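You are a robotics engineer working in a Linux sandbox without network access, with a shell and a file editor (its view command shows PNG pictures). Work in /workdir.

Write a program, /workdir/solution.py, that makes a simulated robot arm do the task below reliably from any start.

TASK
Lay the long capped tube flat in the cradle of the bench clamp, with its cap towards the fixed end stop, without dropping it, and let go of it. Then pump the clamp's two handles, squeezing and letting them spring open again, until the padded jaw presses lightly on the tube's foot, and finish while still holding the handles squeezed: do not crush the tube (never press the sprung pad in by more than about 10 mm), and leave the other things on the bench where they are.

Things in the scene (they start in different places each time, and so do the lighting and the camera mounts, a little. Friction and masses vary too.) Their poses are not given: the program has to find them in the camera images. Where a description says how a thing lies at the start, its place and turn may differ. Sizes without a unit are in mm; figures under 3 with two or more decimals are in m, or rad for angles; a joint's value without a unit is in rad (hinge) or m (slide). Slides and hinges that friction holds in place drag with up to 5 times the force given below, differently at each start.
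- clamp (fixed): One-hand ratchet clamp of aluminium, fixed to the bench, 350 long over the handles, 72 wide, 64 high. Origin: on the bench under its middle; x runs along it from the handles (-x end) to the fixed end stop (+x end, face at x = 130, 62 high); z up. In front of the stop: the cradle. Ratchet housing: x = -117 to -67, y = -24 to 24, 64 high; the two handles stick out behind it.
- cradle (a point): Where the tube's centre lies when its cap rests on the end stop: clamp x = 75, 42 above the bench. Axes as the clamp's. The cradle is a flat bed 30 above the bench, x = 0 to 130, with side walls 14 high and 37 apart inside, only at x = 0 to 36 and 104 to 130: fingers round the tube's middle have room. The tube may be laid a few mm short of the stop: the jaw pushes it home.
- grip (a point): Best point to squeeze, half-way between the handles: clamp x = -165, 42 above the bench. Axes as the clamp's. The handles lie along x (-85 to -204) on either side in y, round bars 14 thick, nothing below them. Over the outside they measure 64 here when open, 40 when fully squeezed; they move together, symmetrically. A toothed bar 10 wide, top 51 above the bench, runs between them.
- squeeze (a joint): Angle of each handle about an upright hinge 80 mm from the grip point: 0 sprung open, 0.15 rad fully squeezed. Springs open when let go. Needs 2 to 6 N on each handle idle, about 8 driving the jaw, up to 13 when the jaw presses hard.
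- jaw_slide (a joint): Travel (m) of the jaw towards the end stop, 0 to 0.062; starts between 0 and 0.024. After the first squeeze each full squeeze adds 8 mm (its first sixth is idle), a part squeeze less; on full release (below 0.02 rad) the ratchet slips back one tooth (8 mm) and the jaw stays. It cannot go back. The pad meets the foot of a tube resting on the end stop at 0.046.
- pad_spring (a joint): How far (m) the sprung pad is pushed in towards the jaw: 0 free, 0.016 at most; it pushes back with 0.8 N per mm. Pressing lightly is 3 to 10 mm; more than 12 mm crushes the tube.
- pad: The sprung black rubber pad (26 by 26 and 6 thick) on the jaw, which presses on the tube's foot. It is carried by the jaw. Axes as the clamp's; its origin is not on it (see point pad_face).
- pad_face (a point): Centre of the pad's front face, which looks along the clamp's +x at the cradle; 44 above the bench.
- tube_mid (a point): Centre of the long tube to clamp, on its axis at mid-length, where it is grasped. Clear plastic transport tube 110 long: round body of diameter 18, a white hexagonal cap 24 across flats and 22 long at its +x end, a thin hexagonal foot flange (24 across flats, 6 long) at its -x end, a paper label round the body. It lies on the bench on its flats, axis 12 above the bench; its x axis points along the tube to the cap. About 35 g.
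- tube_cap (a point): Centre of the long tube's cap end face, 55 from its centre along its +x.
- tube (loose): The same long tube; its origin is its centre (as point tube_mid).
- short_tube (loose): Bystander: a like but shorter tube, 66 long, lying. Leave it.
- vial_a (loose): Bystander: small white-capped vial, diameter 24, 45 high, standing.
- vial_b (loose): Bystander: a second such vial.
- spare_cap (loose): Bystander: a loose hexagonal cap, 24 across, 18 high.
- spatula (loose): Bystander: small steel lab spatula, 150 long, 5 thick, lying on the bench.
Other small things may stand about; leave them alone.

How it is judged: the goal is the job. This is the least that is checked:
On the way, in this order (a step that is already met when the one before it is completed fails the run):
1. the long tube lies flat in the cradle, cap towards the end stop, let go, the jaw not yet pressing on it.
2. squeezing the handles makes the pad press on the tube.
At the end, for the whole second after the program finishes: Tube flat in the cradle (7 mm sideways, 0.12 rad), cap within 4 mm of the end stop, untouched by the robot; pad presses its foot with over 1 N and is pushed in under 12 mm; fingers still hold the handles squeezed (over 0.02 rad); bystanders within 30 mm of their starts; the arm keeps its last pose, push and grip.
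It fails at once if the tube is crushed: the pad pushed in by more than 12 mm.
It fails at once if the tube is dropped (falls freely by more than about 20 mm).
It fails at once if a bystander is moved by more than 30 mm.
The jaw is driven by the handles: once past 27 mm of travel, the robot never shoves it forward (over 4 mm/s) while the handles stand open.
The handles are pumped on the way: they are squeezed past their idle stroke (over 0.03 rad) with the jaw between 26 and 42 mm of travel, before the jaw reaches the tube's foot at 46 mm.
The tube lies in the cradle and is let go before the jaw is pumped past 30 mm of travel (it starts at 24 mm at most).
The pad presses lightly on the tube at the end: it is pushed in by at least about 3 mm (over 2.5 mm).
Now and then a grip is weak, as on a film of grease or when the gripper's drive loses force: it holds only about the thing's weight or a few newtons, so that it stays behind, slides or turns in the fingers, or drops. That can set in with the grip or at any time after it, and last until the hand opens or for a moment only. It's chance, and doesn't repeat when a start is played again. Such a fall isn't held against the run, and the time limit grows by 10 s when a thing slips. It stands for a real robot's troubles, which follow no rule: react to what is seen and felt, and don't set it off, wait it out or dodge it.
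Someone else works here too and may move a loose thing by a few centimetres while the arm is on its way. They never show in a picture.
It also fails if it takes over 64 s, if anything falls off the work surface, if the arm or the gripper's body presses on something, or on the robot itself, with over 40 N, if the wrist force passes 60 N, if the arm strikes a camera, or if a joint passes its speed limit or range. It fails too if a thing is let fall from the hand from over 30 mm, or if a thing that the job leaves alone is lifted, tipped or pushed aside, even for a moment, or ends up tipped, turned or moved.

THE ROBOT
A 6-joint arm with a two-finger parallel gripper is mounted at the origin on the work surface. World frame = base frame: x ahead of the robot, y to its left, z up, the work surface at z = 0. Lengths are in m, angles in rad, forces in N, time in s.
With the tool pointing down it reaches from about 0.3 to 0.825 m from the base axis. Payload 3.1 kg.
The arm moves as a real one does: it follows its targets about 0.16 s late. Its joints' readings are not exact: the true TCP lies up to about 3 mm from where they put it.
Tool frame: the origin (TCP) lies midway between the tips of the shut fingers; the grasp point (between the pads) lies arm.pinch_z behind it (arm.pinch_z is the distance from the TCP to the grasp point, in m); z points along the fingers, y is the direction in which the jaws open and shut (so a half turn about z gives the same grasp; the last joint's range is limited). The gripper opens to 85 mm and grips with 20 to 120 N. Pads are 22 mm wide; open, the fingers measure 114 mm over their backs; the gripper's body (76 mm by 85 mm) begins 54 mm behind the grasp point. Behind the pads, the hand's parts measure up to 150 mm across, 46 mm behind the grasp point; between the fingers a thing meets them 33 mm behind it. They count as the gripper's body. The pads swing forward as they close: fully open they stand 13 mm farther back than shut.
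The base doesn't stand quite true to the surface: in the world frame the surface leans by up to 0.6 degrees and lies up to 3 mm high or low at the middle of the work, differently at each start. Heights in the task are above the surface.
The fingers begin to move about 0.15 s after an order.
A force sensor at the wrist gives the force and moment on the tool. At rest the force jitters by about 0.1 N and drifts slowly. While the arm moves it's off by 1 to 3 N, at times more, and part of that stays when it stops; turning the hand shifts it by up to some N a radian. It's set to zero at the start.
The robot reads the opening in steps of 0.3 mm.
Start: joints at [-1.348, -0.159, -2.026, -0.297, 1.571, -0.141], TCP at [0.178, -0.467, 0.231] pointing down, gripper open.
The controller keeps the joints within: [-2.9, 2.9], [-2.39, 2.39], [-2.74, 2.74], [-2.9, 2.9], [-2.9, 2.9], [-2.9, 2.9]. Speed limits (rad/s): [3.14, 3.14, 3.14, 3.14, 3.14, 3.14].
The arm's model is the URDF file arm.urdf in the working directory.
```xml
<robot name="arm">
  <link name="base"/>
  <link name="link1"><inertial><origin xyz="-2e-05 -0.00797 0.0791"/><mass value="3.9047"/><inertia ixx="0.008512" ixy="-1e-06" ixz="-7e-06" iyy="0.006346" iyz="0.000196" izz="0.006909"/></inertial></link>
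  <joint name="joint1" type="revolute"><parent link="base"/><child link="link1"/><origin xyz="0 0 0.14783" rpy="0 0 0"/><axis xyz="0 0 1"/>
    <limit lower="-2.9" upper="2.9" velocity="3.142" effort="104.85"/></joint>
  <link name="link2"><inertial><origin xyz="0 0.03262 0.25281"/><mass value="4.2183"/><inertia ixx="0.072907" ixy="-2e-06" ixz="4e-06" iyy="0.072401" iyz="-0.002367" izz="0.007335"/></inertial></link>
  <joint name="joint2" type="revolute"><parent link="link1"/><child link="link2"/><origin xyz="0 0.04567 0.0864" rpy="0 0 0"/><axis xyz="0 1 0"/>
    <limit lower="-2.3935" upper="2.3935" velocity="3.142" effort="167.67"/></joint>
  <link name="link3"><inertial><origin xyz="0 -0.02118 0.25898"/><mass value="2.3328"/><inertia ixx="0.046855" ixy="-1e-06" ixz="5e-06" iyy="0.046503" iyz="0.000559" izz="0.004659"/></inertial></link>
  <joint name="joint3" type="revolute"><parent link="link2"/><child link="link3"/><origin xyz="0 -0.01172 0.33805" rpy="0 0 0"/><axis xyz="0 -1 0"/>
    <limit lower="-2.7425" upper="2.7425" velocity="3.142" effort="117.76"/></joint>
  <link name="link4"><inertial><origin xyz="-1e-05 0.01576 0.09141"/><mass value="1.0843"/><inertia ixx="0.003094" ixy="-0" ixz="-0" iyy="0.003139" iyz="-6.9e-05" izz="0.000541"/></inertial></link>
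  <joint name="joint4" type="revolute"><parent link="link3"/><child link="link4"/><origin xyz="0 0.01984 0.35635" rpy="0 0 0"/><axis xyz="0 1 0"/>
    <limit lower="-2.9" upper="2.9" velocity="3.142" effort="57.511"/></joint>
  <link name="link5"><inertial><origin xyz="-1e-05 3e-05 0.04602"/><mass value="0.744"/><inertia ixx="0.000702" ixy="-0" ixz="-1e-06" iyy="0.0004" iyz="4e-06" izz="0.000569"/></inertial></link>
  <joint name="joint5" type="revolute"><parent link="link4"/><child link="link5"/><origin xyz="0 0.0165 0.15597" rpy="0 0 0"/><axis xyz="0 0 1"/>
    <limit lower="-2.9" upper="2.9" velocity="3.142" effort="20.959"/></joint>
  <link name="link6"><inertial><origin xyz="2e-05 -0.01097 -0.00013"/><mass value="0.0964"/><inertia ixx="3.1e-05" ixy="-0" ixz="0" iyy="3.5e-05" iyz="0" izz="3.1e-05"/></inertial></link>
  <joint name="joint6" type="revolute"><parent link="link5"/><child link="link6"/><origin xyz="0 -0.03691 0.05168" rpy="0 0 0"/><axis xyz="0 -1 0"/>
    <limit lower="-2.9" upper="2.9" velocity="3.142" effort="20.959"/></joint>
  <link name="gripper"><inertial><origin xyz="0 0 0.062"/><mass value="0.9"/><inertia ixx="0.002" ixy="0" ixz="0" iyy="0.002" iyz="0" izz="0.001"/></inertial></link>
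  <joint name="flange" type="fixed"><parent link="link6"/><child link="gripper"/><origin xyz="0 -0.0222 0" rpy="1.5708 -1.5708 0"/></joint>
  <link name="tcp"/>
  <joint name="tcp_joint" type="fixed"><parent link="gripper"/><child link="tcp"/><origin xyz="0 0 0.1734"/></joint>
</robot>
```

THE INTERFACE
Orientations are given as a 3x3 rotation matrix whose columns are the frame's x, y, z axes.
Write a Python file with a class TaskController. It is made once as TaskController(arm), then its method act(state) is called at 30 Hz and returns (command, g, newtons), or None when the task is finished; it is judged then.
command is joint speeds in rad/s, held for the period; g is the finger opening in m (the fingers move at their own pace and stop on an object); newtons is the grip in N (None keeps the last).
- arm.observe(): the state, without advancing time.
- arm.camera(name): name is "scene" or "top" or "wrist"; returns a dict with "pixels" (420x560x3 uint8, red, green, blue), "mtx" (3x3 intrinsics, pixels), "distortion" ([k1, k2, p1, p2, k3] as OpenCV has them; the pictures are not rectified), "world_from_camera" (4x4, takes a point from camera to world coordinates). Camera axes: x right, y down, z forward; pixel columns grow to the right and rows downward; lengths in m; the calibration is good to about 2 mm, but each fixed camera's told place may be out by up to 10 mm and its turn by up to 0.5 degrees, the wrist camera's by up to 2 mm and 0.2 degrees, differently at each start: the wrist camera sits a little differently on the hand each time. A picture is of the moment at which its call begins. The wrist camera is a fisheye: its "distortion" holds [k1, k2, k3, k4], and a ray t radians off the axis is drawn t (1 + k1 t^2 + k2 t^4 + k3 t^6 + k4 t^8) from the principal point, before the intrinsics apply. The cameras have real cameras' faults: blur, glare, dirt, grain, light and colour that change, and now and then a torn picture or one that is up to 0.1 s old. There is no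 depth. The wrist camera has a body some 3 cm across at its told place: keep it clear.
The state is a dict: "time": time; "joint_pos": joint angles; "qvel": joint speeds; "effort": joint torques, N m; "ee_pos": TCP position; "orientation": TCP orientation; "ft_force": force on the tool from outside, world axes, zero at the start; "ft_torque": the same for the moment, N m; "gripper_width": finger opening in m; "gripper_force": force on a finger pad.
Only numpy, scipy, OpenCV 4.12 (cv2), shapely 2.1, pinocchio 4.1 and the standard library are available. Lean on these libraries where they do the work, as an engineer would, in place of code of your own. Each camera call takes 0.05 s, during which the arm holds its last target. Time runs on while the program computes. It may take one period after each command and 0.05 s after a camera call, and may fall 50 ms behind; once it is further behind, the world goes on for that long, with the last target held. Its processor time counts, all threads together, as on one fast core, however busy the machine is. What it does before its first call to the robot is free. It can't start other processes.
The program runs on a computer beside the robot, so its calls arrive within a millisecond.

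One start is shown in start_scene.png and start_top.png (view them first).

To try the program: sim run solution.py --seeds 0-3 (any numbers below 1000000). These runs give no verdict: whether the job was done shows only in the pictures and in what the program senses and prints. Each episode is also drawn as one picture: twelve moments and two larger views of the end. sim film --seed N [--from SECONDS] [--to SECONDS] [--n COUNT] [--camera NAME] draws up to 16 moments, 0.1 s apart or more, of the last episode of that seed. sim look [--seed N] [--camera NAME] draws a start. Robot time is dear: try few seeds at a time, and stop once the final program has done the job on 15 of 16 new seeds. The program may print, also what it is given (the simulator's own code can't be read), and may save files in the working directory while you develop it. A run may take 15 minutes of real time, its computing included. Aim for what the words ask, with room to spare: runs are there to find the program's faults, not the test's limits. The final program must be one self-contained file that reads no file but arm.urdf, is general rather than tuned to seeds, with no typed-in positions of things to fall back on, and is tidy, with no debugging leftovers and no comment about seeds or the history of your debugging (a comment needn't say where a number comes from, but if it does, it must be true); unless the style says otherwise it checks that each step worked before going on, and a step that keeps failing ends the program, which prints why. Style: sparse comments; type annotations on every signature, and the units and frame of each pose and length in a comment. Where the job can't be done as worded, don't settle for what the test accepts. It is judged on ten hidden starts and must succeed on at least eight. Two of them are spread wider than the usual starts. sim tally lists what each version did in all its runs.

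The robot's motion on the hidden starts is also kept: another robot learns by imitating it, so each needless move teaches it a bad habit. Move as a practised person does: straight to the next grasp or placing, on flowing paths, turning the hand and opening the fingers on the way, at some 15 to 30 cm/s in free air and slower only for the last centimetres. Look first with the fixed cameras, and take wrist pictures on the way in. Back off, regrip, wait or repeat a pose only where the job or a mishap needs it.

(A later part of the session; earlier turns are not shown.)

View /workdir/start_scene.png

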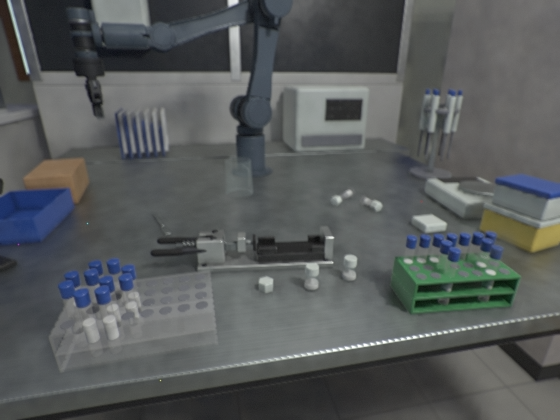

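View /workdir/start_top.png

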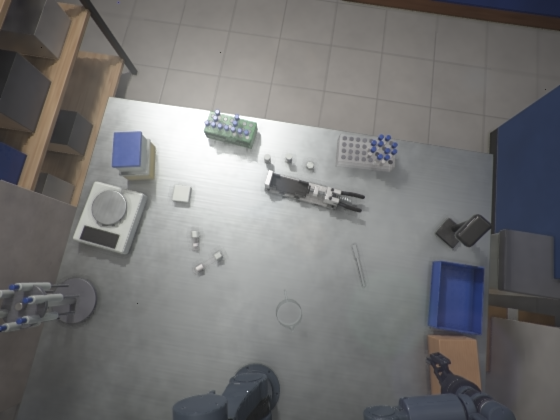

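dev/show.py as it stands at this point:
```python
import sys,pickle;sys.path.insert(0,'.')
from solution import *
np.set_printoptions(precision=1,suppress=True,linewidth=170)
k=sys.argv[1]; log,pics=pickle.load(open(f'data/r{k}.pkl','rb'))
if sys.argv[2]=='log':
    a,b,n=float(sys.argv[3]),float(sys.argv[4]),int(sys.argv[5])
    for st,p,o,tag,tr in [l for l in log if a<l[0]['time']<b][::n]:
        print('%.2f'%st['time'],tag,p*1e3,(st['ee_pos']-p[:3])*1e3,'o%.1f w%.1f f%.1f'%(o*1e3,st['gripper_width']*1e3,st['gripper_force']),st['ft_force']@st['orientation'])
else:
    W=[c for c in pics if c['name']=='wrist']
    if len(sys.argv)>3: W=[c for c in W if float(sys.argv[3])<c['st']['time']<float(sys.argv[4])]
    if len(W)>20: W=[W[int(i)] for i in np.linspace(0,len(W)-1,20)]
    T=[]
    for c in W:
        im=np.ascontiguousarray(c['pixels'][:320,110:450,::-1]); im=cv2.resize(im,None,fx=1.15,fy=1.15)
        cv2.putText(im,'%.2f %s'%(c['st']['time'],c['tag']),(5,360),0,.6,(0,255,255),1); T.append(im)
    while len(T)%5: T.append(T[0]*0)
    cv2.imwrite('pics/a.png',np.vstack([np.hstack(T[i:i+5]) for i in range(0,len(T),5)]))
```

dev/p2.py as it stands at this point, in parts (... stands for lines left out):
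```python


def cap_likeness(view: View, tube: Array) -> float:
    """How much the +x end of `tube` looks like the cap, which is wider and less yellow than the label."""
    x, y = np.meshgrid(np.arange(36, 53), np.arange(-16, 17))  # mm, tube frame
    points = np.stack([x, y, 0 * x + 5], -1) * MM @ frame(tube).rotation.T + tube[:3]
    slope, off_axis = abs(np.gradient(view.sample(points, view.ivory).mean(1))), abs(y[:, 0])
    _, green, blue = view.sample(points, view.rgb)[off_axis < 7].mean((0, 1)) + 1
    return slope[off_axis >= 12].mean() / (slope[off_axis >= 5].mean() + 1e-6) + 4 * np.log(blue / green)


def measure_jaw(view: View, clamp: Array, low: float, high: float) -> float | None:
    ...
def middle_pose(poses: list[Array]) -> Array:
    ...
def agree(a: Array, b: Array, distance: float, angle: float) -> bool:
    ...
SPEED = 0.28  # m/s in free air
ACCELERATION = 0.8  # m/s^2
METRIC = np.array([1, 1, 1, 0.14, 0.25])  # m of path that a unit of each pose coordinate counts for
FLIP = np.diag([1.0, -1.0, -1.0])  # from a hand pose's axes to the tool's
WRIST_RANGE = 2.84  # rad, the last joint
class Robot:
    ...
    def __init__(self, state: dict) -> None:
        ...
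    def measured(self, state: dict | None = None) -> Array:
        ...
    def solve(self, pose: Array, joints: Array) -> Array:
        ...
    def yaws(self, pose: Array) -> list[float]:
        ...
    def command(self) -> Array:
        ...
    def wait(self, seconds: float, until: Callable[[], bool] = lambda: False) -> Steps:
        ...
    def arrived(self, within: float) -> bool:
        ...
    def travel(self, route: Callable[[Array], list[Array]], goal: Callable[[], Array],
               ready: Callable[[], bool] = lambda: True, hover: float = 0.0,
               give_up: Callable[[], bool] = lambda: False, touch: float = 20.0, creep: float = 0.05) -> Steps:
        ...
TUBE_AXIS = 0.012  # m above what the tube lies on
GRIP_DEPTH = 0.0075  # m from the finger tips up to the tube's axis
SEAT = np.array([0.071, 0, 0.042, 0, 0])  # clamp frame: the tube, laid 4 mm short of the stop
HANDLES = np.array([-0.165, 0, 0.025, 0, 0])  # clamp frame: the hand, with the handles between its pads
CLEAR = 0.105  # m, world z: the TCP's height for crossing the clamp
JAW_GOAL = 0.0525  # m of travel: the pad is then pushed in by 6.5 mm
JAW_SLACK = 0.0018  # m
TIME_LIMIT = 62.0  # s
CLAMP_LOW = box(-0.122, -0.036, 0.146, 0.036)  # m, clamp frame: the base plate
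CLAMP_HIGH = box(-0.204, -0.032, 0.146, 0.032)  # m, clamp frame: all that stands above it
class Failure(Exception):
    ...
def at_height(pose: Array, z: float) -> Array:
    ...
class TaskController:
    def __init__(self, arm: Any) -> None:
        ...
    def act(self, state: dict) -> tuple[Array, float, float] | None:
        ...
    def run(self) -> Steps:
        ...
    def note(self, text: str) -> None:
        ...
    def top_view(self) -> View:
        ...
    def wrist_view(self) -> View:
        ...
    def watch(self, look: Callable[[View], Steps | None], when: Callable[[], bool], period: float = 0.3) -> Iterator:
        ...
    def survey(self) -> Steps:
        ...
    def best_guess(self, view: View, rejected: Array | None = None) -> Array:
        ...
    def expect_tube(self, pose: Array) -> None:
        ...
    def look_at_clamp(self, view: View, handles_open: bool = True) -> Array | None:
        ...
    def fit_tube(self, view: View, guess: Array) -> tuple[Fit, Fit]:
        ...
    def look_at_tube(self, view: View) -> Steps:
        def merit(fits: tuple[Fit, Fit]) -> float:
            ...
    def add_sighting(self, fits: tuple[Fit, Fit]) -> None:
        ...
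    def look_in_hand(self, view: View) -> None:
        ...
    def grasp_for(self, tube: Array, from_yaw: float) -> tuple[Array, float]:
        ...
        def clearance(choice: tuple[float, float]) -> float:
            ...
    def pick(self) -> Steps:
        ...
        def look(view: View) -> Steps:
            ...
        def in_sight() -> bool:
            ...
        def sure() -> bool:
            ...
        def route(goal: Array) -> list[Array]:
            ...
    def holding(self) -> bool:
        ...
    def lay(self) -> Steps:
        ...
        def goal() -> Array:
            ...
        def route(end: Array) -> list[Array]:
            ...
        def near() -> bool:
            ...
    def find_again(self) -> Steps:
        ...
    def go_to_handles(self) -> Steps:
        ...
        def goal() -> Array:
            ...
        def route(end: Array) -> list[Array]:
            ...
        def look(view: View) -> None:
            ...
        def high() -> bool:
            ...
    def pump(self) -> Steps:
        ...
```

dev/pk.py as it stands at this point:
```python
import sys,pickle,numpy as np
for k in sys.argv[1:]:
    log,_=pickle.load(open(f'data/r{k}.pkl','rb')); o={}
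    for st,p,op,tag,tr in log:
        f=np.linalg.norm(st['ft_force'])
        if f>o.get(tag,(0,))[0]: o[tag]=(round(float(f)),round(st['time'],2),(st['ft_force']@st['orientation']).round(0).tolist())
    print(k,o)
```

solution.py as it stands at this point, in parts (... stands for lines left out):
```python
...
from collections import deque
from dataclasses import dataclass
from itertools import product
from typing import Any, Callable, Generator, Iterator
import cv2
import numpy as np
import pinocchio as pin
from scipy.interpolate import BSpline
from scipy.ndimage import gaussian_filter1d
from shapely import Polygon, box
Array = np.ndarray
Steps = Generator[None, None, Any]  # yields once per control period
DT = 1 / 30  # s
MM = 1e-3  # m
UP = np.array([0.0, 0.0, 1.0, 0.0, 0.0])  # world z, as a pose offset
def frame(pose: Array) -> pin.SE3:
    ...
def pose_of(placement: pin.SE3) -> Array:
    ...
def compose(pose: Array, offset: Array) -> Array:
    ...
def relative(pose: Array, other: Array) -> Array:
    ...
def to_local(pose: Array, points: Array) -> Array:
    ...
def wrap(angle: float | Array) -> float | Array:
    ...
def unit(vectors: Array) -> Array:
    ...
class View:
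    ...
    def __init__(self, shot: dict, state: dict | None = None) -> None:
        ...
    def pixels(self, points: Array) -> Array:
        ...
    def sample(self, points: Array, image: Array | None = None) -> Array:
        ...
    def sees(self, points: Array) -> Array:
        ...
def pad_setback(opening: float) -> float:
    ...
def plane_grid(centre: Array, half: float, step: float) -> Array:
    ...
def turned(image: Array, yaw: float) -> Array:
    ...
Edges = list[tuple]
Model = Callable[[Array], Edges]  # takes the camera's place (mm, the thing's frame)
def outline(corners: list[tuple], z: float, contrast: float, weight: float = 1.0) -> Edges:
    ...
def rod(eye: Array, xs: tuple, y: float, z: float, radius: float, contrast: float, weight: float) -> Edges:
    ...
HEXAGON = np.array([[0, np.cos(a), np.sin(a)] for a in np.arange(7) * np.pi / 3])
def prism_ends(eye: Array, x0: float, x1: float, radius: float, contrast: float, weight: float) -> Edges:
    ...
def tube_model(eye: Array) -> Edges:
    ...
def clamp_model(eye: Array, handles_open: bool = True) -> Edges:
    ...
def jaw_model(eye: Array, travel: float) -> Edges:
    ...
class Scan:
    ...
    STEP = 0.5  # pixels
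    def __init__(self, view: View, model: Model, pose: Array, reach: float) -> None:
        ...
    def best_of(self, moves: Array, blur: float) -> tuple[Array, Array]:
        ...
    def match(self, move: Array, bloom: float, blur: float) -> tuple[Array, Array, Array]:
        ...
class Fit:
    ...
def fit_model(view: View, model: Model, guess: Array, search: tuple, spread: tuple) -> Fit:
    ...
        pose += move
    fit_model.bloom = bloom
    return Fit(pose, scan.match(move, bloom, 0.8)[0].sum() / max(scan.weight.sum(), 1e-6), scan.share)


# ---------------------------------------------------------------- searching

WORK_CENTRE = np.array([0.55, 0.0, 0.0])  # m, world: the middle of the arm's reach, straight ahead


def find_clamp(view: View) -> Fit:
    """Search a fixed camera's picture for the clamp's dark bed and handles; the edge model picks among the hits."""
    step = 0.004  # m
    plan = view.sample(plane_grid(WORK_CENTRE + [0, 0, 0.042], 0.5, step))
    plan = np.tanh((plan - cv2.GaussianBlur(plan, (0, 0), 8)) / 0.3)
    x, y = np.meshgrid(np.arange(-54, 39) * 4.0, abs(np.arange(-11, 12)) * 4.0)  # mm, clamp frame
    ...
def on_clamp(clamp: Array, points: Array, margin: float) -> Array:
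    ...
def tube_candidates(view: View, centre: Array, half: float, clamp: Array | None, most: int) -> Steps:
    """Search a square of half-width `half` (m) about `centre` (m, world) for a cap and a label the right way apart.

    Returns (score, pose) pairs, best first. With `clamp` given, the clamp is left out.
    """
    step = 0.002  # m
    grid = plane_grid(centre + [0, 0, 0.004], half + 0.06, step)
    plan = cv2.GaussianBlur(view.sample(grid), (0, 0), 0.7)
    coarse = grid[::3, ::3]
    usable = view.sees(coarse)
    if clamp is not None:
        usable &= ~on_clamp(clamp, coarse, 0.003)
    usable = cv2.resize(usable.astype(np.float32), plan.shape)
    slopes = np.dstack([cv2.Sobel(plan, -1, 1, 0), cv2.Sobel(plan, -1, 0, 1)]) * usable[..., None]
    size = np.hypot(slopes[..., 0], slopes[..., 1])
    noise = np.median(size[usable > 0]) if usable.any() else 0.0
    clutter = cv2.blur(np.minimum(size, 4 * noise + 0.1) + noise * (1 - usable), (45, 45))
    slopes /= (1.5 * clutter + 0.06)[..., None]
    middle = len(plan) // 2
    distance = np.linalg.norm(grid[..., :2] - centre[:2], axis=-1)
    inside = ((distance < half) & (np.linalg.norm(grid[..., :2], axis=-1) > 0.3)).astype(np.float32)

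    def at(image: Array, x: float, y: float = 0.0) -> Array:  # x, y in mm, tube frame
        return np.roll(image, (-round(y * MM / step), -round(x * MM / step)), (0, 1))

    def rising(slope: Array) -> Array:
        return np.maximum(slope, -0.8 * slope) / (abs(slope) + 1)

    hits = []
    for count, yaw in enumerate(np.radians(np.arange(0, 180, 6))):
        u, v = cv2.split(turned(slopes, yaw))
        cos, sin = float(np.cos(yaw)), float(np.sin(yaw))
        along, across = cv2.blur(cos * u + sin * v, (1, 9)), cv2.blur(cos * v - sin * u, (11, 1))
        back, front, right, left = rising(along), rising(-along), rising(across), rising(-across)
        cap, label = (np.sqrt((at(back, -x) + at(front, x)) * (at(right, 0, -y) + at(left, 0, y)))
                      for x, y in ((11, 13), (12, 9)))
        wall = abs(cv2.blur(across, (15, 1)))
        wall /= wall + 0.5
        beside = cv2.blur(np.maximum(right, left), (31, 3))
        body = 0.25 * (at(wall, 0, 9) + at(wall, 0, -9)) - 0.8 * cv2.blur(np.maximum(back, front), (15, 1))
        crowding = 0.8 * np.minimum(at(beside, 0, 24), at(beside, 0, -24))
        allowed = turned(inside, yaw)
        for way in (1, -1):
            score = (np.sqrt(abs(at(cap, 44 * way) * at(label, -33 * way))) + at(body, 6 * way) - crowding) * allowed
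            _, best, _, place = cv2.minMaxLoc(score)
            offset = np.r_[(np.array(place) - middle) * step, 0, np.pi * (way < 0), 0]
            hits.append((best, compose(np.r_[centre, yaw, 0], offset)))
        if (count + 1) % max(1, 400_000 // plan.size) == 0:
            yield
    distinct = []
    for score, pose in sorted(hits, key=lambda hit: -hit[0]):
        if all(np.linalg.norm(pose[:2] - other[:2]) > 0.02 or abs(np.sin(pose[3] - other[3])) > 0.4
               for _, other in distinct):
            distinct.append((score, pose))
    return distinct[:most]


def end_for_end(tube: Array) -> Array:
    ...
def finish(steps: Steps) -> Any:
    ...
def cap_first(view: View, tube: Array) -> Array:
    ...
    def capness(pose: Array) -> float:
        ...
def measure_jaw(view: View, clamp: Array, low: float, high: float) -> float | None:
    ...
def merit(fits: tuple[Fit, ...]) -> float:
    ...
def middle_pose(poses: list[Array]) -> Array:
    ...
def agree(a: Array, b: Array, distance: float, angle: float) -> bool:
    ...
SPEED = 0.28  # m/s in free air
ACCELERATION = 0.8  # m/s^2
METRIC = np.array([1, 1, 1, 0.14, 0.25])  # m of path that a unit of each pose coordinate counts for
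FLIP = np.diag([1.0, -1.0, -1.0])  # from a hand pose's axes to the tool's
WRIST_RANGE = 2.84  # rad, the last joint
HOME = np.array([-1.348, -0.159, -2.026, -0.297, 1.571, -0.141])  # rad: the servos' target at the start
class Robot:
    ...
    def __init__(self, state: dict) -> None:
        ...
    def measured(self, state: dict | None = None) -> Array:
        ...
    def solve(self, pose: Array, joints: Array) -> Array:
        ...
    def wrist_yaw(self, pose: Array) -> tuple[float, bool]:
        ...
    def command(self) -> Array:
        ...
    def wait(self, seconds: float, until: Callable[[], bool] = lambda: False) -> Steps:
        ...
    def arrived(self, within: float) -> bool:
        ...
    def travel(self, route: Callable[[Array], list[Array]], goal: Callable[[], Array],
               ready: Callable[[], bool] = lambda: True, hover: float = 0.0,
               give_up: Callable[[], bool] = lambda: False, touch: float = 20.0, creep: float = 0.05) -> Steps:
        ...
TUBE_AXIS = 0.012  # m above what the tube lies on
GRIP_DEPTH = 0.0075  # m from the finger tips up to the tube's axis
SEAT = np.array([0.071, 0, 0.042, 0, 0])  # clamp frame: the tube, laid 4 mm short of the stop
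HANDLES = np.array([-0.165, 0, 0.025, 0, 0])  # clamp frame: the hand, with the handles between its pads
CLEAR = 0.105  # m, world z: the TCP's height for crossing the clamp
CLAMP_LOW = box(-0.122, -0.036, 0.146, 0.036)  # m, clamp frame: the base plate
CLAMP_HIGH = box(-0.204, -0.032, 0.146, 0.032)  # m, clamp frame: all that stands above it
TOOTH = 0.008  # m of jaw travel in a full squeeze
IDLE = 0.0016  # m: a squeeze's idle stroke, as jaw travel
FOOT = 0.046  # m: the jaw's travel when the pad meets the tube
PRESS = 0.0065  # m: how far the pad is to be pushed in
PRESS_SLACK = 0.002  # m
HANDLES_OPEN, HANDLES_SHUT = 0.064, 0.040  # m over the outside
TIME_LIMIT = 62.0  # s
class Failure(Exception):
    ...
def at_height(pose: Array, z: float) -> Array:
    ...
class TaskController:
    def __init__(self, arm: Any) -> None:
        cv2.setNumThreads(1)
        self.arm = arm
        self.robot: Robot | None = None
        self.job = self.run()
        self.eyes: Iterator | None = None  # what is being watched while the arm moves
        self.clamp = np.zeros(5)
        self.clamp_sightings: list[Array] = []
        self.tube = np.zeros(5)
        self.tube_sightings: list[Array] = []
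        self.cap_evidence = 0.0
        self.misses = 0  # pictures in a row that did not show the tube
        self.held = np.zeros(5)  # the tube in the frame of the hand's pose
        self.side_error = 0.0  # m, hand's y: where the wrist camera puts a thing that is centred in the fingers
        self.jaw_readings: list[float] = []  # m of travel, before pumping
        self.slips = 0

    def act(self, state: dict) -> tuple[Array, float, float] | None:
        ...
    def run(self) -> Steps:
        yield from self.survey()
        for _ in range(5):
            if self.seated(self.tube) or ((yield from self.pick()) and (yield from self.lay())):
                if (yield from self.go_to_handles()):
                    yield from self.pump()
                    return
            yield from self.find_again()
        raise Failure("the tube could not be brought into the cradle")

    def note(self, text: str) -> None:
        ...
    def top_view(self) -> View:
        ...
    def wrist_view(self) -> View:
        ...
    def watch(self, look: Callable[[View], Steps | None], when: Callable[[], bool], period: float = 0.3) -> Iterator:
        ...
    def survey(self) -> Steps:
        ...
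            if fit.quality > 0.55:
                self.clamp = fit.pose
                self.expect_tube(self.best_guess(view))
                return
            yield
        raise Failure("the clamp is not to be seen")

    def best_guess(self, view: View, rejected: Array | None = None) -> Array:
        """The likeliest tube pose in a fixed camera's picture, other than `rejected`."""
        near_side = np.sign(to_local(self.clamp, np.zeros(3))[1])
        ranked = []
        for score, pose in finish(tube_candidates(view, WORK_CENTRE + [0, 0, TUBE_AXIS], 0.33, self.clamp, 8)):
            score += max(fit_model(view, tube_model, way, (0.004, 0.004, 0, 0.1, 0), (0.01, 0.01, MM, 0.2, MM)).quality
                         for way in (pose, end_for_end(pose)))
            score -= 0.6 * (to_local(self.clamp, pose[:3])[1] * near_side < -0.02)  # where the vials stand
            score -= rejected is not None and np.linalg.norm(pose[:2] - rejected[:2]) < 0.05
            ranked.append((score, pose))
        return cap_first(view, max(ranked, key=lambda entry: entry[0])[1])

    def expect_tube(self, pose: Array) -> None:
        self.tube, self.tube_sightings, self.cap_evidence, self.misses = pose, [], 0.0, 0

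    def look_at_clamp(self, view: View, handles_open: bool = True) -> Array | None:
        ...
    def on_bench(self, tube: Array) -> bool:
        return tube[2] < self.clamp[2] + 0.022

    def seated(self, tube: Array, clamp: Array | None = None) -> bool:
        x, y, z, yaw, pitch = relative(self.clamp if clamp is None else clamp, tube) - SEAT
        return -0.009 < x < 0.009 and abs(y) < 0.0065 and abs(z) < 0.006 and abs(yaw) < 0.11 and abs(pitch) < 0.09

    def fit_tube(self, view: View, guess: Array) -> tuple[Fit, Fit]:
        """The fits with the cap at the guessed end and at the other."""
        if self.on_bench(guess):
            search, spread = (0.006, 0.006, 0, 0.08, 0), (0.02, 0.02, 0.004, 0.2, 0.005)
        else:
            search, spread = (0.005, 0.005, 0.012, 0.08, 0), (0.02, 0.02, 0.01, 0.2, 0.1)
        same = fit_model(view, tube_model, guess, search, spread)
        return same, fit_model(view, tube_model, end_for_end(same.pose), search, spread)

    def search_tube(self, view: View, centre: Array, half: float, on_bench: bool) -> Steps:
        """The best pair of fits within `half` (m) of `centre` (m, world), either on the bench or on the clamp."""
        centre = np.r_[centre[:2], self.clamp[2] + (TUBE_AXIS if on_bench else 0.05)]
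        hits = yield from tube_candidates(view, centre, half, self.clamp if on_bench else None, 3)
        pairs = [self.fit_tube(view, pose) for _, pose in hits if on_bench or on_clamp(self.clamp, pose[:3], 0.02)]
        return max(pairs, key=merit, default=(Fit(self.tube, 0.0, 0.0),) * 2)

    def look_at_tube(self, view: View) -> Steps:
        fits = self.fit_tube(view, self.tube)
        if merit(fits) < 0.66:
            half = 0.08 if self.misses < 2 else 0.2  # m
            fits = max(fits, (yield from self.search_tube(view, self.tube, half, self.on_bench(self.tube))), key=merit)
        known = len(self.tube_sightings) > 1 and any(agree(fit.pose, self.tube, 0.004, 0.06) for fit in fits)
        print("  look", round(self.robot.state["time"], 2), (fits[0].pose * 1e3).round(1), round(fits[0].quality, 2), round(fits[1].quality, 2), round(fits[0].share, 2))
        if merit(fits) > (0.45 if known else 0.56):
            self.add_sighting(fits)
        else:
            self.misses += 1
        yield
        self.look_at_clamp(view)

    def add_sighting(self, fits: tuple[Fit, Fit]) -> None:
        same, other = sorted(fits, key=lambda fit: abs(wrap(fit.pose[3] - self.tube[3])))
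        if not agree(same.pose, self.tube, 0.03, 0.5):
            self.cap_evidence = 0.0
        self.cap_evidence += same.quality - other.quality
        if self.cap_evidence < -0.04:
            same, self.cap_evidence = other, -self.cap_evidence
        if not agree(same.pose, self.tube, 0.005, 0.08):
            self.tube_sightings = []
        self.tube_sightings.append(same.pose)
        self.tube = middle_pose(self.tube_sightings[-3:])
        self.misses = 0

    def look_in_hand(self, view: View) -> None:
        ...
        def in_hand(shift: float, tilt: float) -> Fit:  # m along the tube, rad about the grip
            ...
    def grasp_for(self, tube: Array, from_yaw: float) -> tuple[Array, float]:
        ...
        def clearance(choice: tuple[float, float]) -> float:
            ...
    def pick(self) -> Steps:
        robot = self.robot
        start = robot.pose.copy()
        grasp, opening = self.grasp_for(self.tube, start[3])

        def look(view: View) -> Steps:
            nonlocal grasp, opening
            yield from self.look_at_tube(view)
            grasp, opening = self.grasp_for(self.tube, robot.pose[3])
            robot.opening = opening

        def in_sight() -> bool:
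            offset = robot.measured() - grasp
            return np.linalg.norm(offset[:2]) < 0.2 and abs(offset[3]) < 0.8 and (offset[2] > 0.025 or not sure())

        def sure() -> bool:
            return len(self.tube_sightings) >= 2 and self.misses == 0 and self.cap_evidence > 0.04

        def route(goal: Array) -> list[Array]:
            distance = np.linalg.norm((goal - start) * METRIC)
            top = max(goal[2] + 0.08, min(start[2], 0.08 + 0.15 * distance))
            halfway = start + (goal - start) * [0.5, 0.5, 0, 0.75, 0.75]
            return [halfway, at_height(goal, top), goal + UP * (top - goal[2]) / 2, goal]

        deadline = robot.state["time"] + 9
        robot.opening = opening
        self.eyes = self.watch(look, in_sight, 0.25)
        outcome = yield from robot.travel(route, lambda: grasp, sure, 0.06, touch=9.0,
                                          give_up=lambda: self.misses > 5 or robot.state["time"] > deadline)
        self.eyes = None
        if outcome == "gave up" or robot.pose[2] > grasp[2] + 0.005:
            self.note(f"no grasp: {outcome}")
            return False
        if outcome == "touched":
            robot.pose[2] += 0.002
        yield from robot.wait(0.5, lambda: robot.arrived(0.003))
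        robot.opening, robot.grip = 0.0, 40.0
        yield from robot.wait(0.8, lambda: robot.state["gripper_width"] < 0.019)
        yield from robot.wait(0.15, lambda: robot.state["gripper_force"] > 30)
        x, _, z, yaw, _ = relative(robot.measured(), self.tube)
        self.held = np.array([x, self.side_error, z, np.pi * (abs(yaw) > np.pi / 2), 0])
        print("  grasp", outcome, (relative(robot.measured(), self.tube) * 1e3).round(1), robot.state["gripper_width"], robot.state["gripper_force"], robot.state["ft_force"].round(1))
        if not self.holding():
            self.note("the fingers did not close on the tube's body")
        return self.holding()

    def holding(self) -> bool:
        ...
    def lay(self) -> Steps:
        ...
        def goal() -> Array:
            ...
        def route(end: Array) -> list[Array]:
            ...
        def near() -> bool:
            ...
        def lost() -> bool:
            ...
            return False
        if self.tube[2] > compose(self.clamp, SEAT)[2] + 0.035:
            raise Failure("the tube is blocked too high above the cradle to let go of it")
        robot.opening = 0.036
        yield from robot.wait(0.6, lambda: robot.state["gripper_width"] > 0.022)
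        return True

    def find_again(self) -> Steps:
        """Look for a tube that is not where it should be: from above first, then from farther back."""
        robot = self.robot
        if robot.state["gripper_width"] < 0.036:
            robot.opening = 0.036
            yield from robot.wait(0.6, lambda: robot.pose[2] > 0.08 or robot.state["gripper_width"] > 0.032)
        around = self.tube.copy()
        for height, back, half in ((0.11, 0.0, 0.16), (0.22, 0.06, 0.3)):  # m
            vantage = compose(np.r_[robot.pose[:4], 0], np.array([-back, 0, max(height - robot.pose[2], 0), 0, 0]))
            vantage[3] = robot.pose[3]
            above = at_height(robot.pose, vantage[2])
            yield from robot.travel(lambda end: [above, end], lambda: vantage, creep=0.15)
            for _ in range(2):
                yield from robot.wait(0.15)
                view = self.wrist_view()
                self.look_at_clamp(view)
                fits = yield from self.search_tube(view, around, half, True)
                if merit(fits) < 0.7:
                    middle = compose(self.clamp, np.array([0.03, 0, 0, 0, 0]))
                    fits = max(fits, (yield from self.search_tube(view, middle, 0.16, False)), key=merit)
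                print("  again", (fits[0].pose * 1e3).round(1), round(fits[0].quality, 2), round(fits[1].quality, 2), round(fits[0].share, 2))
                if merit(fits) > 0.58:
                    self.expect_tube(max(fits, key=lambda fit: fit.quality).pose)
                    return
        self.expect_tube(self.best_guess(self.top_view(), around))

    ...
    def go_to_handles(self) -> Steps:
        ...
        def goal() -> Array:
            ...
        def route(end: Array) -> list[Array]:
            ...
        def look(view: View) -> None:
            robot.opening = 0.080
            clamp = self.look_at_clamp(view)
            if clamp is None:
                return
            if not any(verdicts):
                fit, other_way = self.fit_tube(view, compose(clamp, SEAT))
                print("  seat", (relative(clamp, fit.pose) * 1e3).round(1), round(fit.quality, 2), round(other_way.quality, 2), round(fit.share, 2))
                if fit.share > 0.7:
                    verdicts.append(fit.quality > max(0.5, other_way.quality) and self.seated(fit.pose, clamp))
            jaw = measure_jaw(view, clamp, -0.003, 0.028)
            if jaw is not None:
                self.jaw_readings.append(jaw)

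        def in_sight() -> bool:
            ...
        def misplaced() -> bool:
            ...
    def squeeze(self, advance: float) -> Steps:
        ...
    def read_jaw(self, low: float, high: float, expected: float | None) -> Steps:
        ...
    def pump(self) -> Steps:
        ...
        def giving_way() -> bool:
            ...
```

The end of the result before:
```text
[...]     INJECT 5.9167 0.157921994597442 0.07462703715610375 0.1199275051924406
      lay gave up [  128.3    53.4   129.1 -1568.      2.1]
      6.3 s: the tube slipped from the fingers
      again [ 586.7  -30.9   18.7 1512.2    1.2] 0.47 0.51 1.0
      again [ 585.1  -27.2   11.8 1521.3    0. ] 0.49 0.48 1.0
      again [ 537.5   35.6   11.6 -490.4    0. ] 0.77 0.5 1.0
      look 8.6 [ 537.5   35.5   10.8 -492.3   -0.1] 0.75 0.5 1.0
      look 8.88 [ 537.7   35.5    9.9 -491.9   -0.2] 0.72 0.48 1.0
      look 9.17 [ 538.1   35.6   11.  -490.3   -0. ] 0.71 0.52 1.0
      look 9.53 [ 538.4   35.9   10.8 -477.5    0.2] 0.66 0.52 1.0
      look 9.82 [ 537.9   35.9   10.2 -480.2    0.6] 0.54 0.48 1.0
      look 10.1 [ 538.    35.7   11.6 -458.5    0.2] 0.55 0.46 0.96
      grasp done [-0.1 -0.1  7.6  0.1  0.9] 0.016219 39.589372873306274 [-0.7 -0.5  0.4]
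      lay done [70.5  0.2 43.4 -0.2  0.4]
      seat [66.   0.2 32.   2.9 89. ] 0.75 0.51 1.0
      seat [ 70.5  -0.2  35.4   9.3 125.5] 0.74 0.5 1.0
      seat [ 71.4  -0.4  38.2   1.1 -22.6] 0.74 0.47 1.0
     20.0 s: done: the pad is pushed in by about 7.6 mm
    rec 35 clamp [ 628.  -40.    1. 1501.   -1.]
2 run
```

```bash
cd /workdir; python3 dev/show.py 36 pic 7.9 18; python3 -c "
import pickle,cv2,numpy as np
l,p=pickle.load(open('data/r36.pkl','rb')); T=[c for c in p if c['name']=='top']
cv2.imwrite('pics/b.png',np.hstack([cv2.resize(c['pixels'][100:340,150:420,::-1],None,fx=2.3,fy=2.3) for c in T[::3]]))"
```

View /workdir/pics/a.png

View /workdir/pics/b.png

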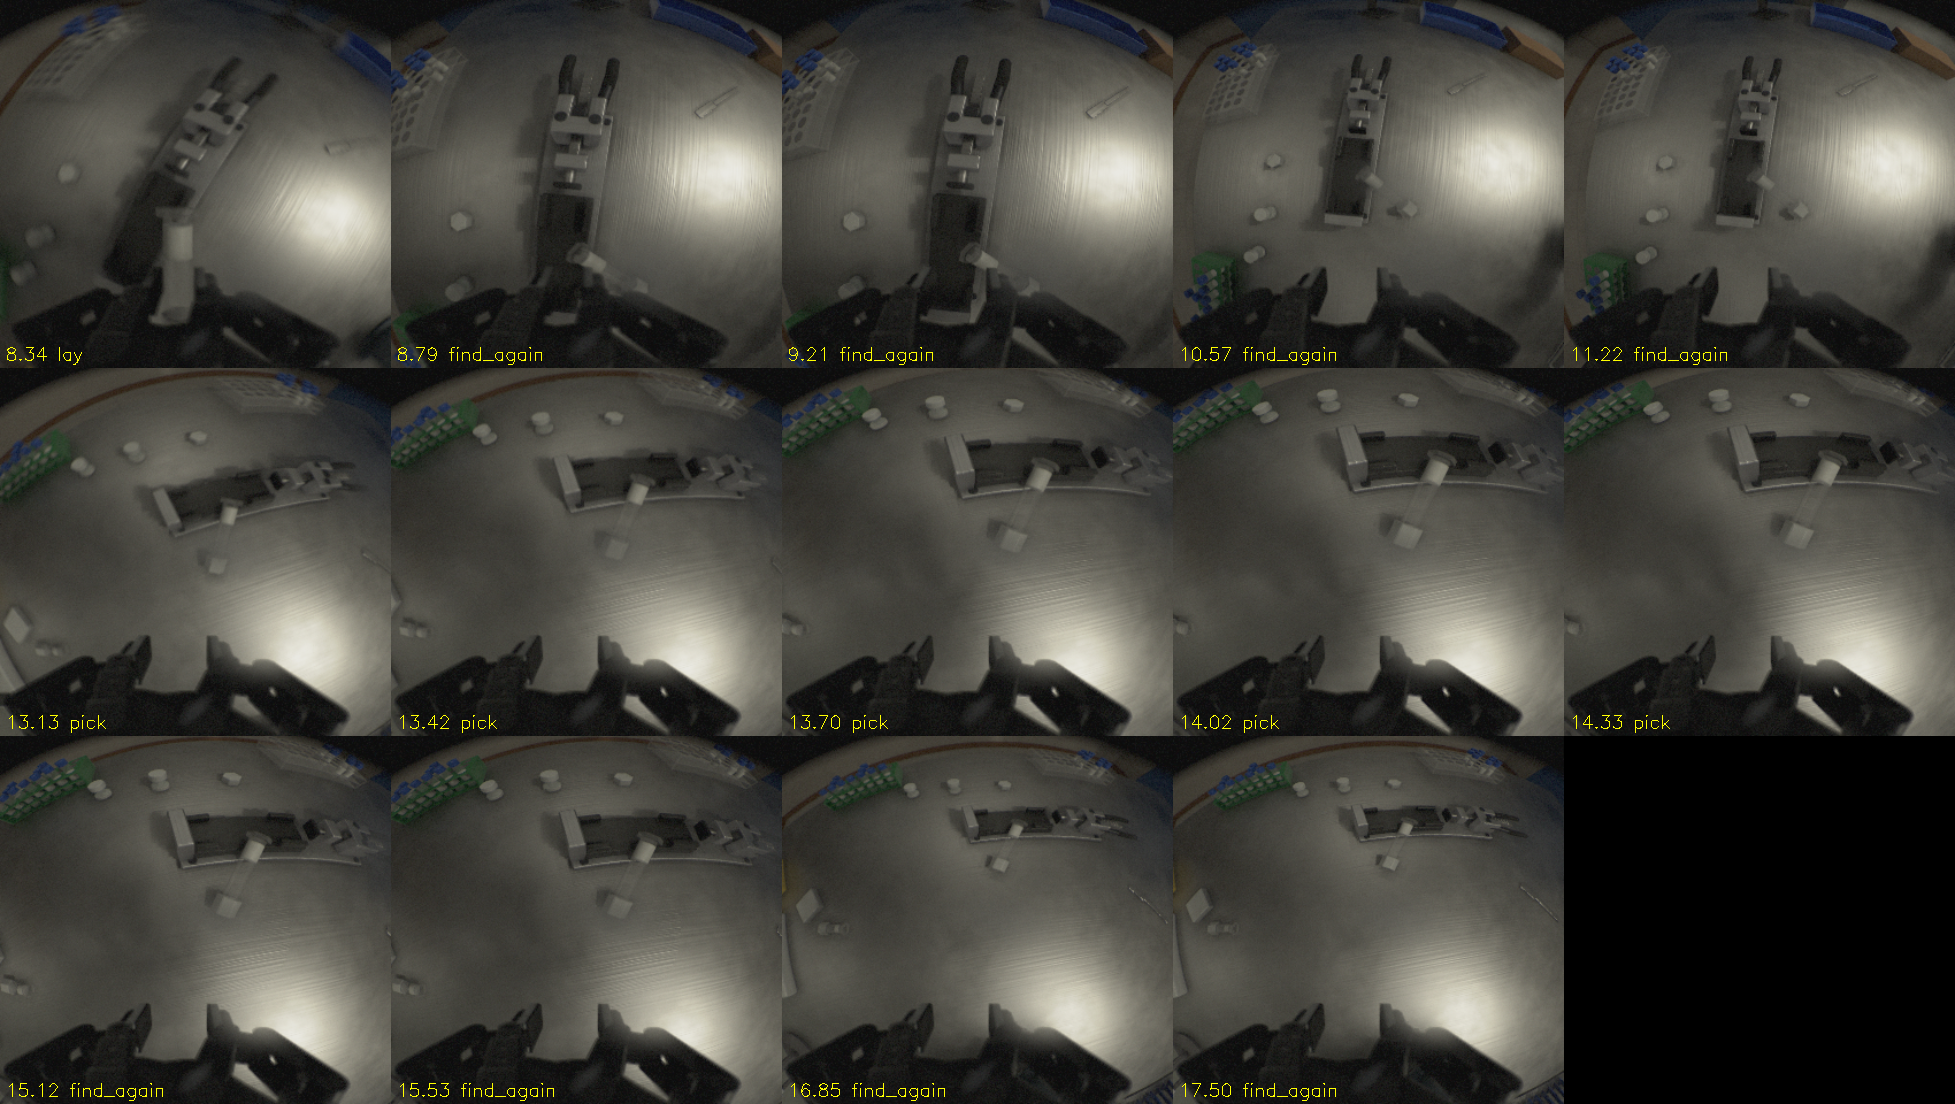

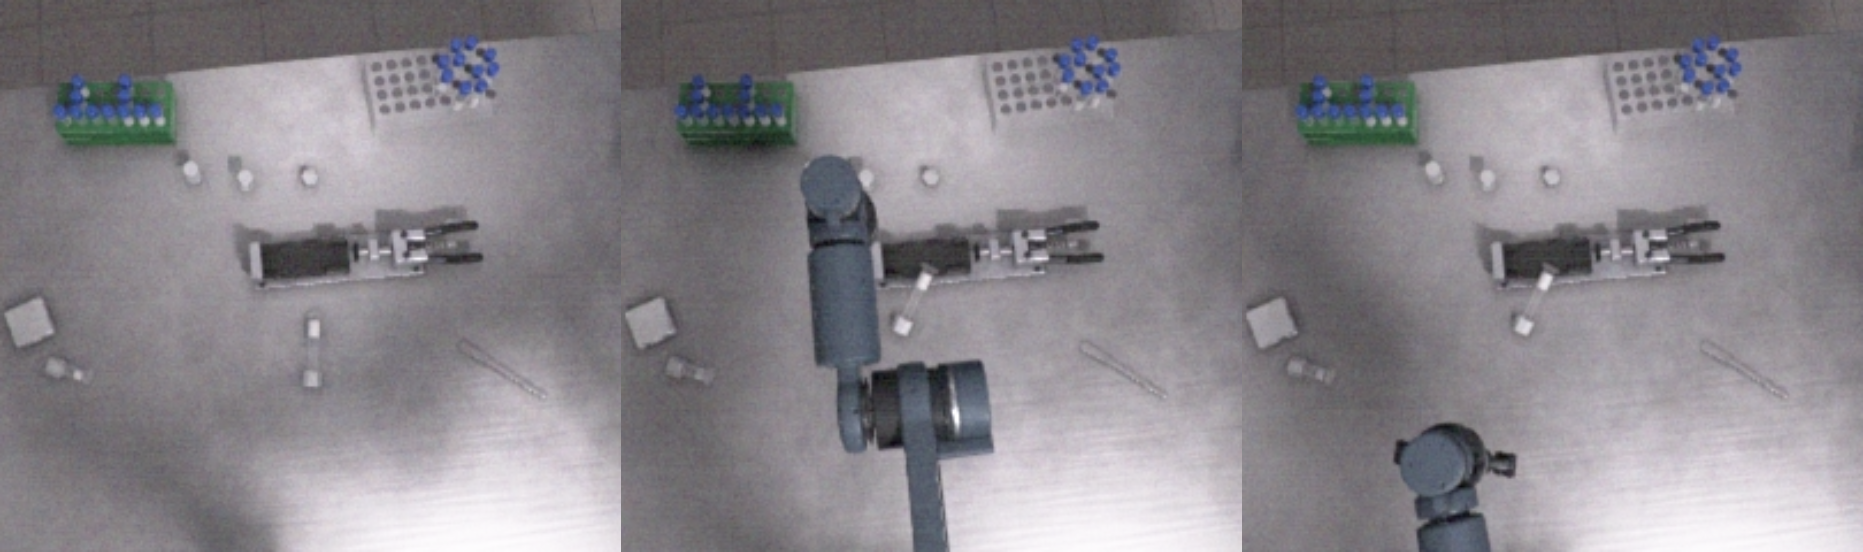

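```bash
cd /workdir; python3 - <<'E'
exec(open('dev/ed.py').read())
rep("def cap_likeness(",'''def propped_poses(view: View, tube: Array, bench: float) -> list[Array]:
    """Poses on or against the clamp that look from `view` as `tube` does; `bench` is the bench's world z (m)."""
    rays = np.array([compose(tube, np.array([x, 0, 0, 0, 0]))[:3] for x in (0.044, -0.032)]) - view.eye
    poses = []
    for heights in ((12, 40), (40, 12), (42, 42), (56, 56), (66, 46), (46, 60)):  # mm: cap and label
        cap, label = view.eye + rays * ((bench + np.array(heights) * MM - view.eye[2]) / rays[:, 2])[:, None]
        axis = unit(cap - label)
        poses.append(np.r_[(cap + label) / 2 - 0.006 * axis, np.arctan2(axis[1], axis[0]), -np.arcsin(axis[2])])
    return poses


def cap_likeness(''')
rep("return tube[2] < self.clamp[2] + 0.022","return tube[2] < self.clamp[2] + 0.024 and abs(tube[4]) < 0.1")
rep("abs(y) < 0.0065 and abs(z) < 0.009 and abs(yaw) < 0.11 and abs(pitch) < 0.09","abs(y) + 0.044 * abs(yaw) < 0.0065 and abs(z) < 0.009 and abs(pitch) < 0.12")
between("    def fit_tube(","    def behind_clamp",'''    def fit_tube(self, view: View, guess: Array, level: bool = False) -> tuple[Fit, Fit]:
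        """The fits with the cap at the guessed end and at the other."""
        if level or self.on_bench(guess):
            search, spread = (0.006, 0.006, 0, 0.08, 0), (0.02, 0.02, 0.002 if level else 0.004, 0.2, 0.005)
        else:
            search, spread = (0.005, 0.005, 0, 0.08, 0), (0.02, 0.02, 0.006, 0.2, 0.06)
        same = fit_model(view, tube_model, guess, search, spread)
        return same, fit_model(view, tube_model, end_for_end(same.pose), search, spread)

''')
rep("self.fit_tube(view, compose(clamp, SEAT))","self.fit_tube(view, compose(clamp, SEAT), level=True)")
between("        centre = np.r_[centre[:2], self.clamp[2]","    def look_at_tube",'''        centre = np.r_[centre[:2], self.clamp[2] + (TUBE_AXIS if on_bench else 0.035)]
        if on_bench:
            return [self.fit_tube(view, pose) for _, pose in (yield from tube_candidates(view, centre, half, self.clamp, 3))]
        found = []
        for _, pose in (yield from tube_candidates(view, centre, half, None, 8)):
            if on_clamp(self.clamp, pose[:3], 0.04):
                found += [self.fit_tube(view, guess) for guess in propped_poses(view, pose, self.clamp[2])]
                yield
        return found

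''')
rep("""            needed = 0.68
""","""            needed = 0.66
""")
rep("""    distance = np.linalg.norm(grid[..., :2] - centre[:2], axis=-1)
    inside = ((distance < half) & (np.linalg.norm(grid[..., :2], axis=-1) > 0.3)).astype(np.float32)
""","""    from_centre, from_work, from_base = (np.linalg.norm(grid[..., :2] - point[:2], axis=-1)
                                         for point in (centre, WORK_CENTRE, np.zeros(2)))
    inside = ((from_centre < half) & (from_work < WORK_RADIUS) & (abs(from_base - 0.56) < 0.26)).astype(np.float32)
""")
rep("straight ahead\n","straight ahead\nWORK_RADIUS = 0.35  # m\n")
rep("TUBE_AXIS], 0.33,","TUBE_AXIS], WORK_RADIUS,")
rep("""        self.cap_evidence = 0.0
        self.misses = 0 ""","""        self.confidence = 0.0  # that it is the tube, summed over the sightings
        self.cap_evidence = 0.0  # that the cap is at the end where self.tube has it
        self.rejected: list[Array] = []  # poses where the tube was looked for in vain
        self.misses = 0 """)
rep("self.tube, self.tube_sightings, self.cap_evidence, self.misses = pose, [], 0.0, 0","self.tube, self.tube_sightings, self.misses = pose, [], 0\n        self.confidence = self.cap_evidence = 0.0")
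rep("""        if not agree(same.pose, self.tube, 0.005, 0.08):
            self.tube_sightings = []
""","""        if not agree(same.pose, self.tube, 0.015, 0.2):
            self.confidence = 0.0
        if not agree(same.pose, self.tube, 0.005, 0.08):
            self.tube_sightings = []
        self.confidence += same.quality - 0.52
""")
rep("return len(self.tube_sightings) >= 2 and self.misses == 0 and self.cap_evidence > 0.04","return (len(self.tube_sightings) >= 2 and self.misses == 0 and self.confidence > 0.17\n                    and self.cap_evidence > 0.04)")
rep("def best_guess(self, view: View, rejected: Array | None = None)","def best_guess(self, view: View)")
rep("picture, other than `rejected`.","picture.")
rep("score -= rejected is not None and np.linalg.norm(pose[:2] - rejected[:2]) < 0.05","score -= any(np.linalg.norm(pose[:2] - other[:2]) < 0.05 for other in self.rejected)")
rep("        self.expect_tube(self.best_guess(self.top_view(), around))","""        self.rejected.append(around)
        if len(self.rejected) > 2:
            raise Failure("the tube is not to be found")
        self.expect_tube(self.best_guess(self.top_view()))""")
rep("deadline = robot.state[\"time\"] + 9","deadline = robot.state[\"time\"] + 8")
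save()
E
cat > dev/t4.py <<'E'
import sys,pickle,time;sys.path.insert(0,'.')
from solution import *
for k in (36,30,31,32):
    log,pics=pickle.load(open(f'data/r{k}.pkl','rb'))
    for c in [c for c in pics if c['tag']=='find_again' and c['name']=='wrist'][:8]:
        t=TaskController(None); t.clamp=c['clamp']; v=View(c,c['st']); t0=time.time()
        f=finish(t.search_tube(v,compose(t.clamp,SEAT/2),.14,False)); f.sort(key=t.credit,reverse=True)
        print(k,round(c['st']['time'],1),'%.2fs'%(time.time()-t0),[((relative(t.clamp,max(x,key=lambda a:a.quality).pose)*1e3).round().tolist(),round(float(t.credit(x)),2)) for x in f[:2]])
E
OMP_NUM_THREADS=1 python3 dev/t4.py
```

```text
36 5.4 0.45s [([6.0, -33.0, 25.0, 2962.0, 275.0], -0.14), ([66.0, -49.0, 21.0, 88.0, -312.0], -0.14)]
36 8.8 0.53s [([29.0, 18.0, 44.0, -3111.0, -81.0], -0.06), ([30.0, 16.0, 58.0, -3135.0, -4.0], -0.08)]
36 9.2 0.57s [([120.0, 20.0, 22.0, -3136.0, 442.0], -0.12), ([101.0, 18.0, 50.0, -585.0, -325.0], -0.13)]
36 10.6 0.72s [([142.0, -16.0, 36.0, -1590.0, -14.0], -0.07), ([140.0, -17.0, 45.0, -1631.0, -299.0], -0.08)]
36 11.2 0.61s [([86.0, 60.0, 27.0, 1067.0, 306.0], -0.12), ([88.0, 61.0, 22.0, 939.0, -307.0], -0.13)]
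36 15.1 0.65s [([86.0, 59.0, 27.0, 998.0, 346.0], 0.07), ([89.0, 61.0, 45.0, 993.0, 273.0], -0.0)]
36 15.5 0.70s [([86.0, 59.0, 26.0, 1002.0, 370.0], 0.07), ([91.0, 62.0, 59.0, 998.0, 326.0], 0.03)]
36 16.9 0.59s [([86.0, 58.0, 26.0, 985.0, 391.0], 0.08), ([91.0, 67.0, 45.0, 996.0, 190.0], 0.03)]
30 7.0 0.58s [([53.0, 0.0, 53.0, 155.0, 12.0], 0.11), ([51.0, 1.0, 40.0, 153.0, -12.0], 0.11)]
31 6.3 0.39s [([-99.0, -21.0, 25.0, 40.0, -338.0], -0.09), ([-88.0, -21.0, 22.0, -52.0, 375.0], -0.09)]
31 6.7 0.41s [([-40.0, 6.0, 36.0, -2960.0, 22.0], -0.13), ([108.0, 20.0, 26.0, 2710.0, -269.0], -0.15)]
31 8.0 0.50s [([120.0, -26.0, 29.0, -2919.0, 331.0], -0.15), ([106.0, -30.0, 24.0, 160.0, 365.0], -0.16)]
31 12.9 0.54s [([56.0, 10.0, 57.0, -3060.0, -241.0], -0.1), ([54.0, 16.0, 32.0, 3076.0, 335.0], -0.11)]
31 13.3 0.56s [([40.0, 16.0, 38.0, -91.0, 51.0], -0.1), ([52.0, 18.0, 24.0, 3045.0, 399.0], -0.1)]
31 14.6 0.50s [([-63.0, 17.0, 50.0, -49.0, 220.0], -0.1), ([-62.0, 18.0, 51.0, -65.0, -266.0], -0.11)]
32 5.9 0.70s [([136.0, 4.0, 49.0, 1539.0, -221.0], -0.01), ([132.0, -13.0, 23.0, 1513.0, -272.0], -0.02)]
32 6.3 0.65s [([133.0, -13.0, 29.0, 1530.0, -266.0], -0.01), ([136.0, 4.0, 50.0, 1542.0, -224.0], -0.02)]
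32 7.6 0.60s [([73.0, 33.0, 24.0, 88.0, -273.0], 0.03), ([-80.0, -26.0, 23.0, -2871.0, 311.0], -0.03)]
32 13.7 0.61s [([-18.0, -19.0, 59.0, -3137.0, 176.0], -0.08), ([-36.0, -21.0, 20.0, 3049.0, -438.0], -0.08)]
32 17.8 0.59s [([-36.0, -42.0, 24.0, -1476.0, -407.0], -0.1), ([-27.0, -36.0, 64.0, 1575.0, -142.0], -0.14)]
32 18.2 0.59s [([-84.0, -27.0, 25.0, 17.0, 411.0], -0.07), ([-11.0, -47.0, 57.0, 1113.0, -226.0], -0.11)]
32 19.4 0.50s [([-40.0, -58.0, 12.0, -1409.0, -403.0], -0.03), ([-28.0, -41.0, 43.0, -1591.0, -19.0], -0.05)]
32 23.4 0.48s [([34.0, -27.0, 23.0, -3004.0, -382.0], -0.06), ([30.0, -43.0, 58.0, 2989.0, 196.0], -0.08)]
```

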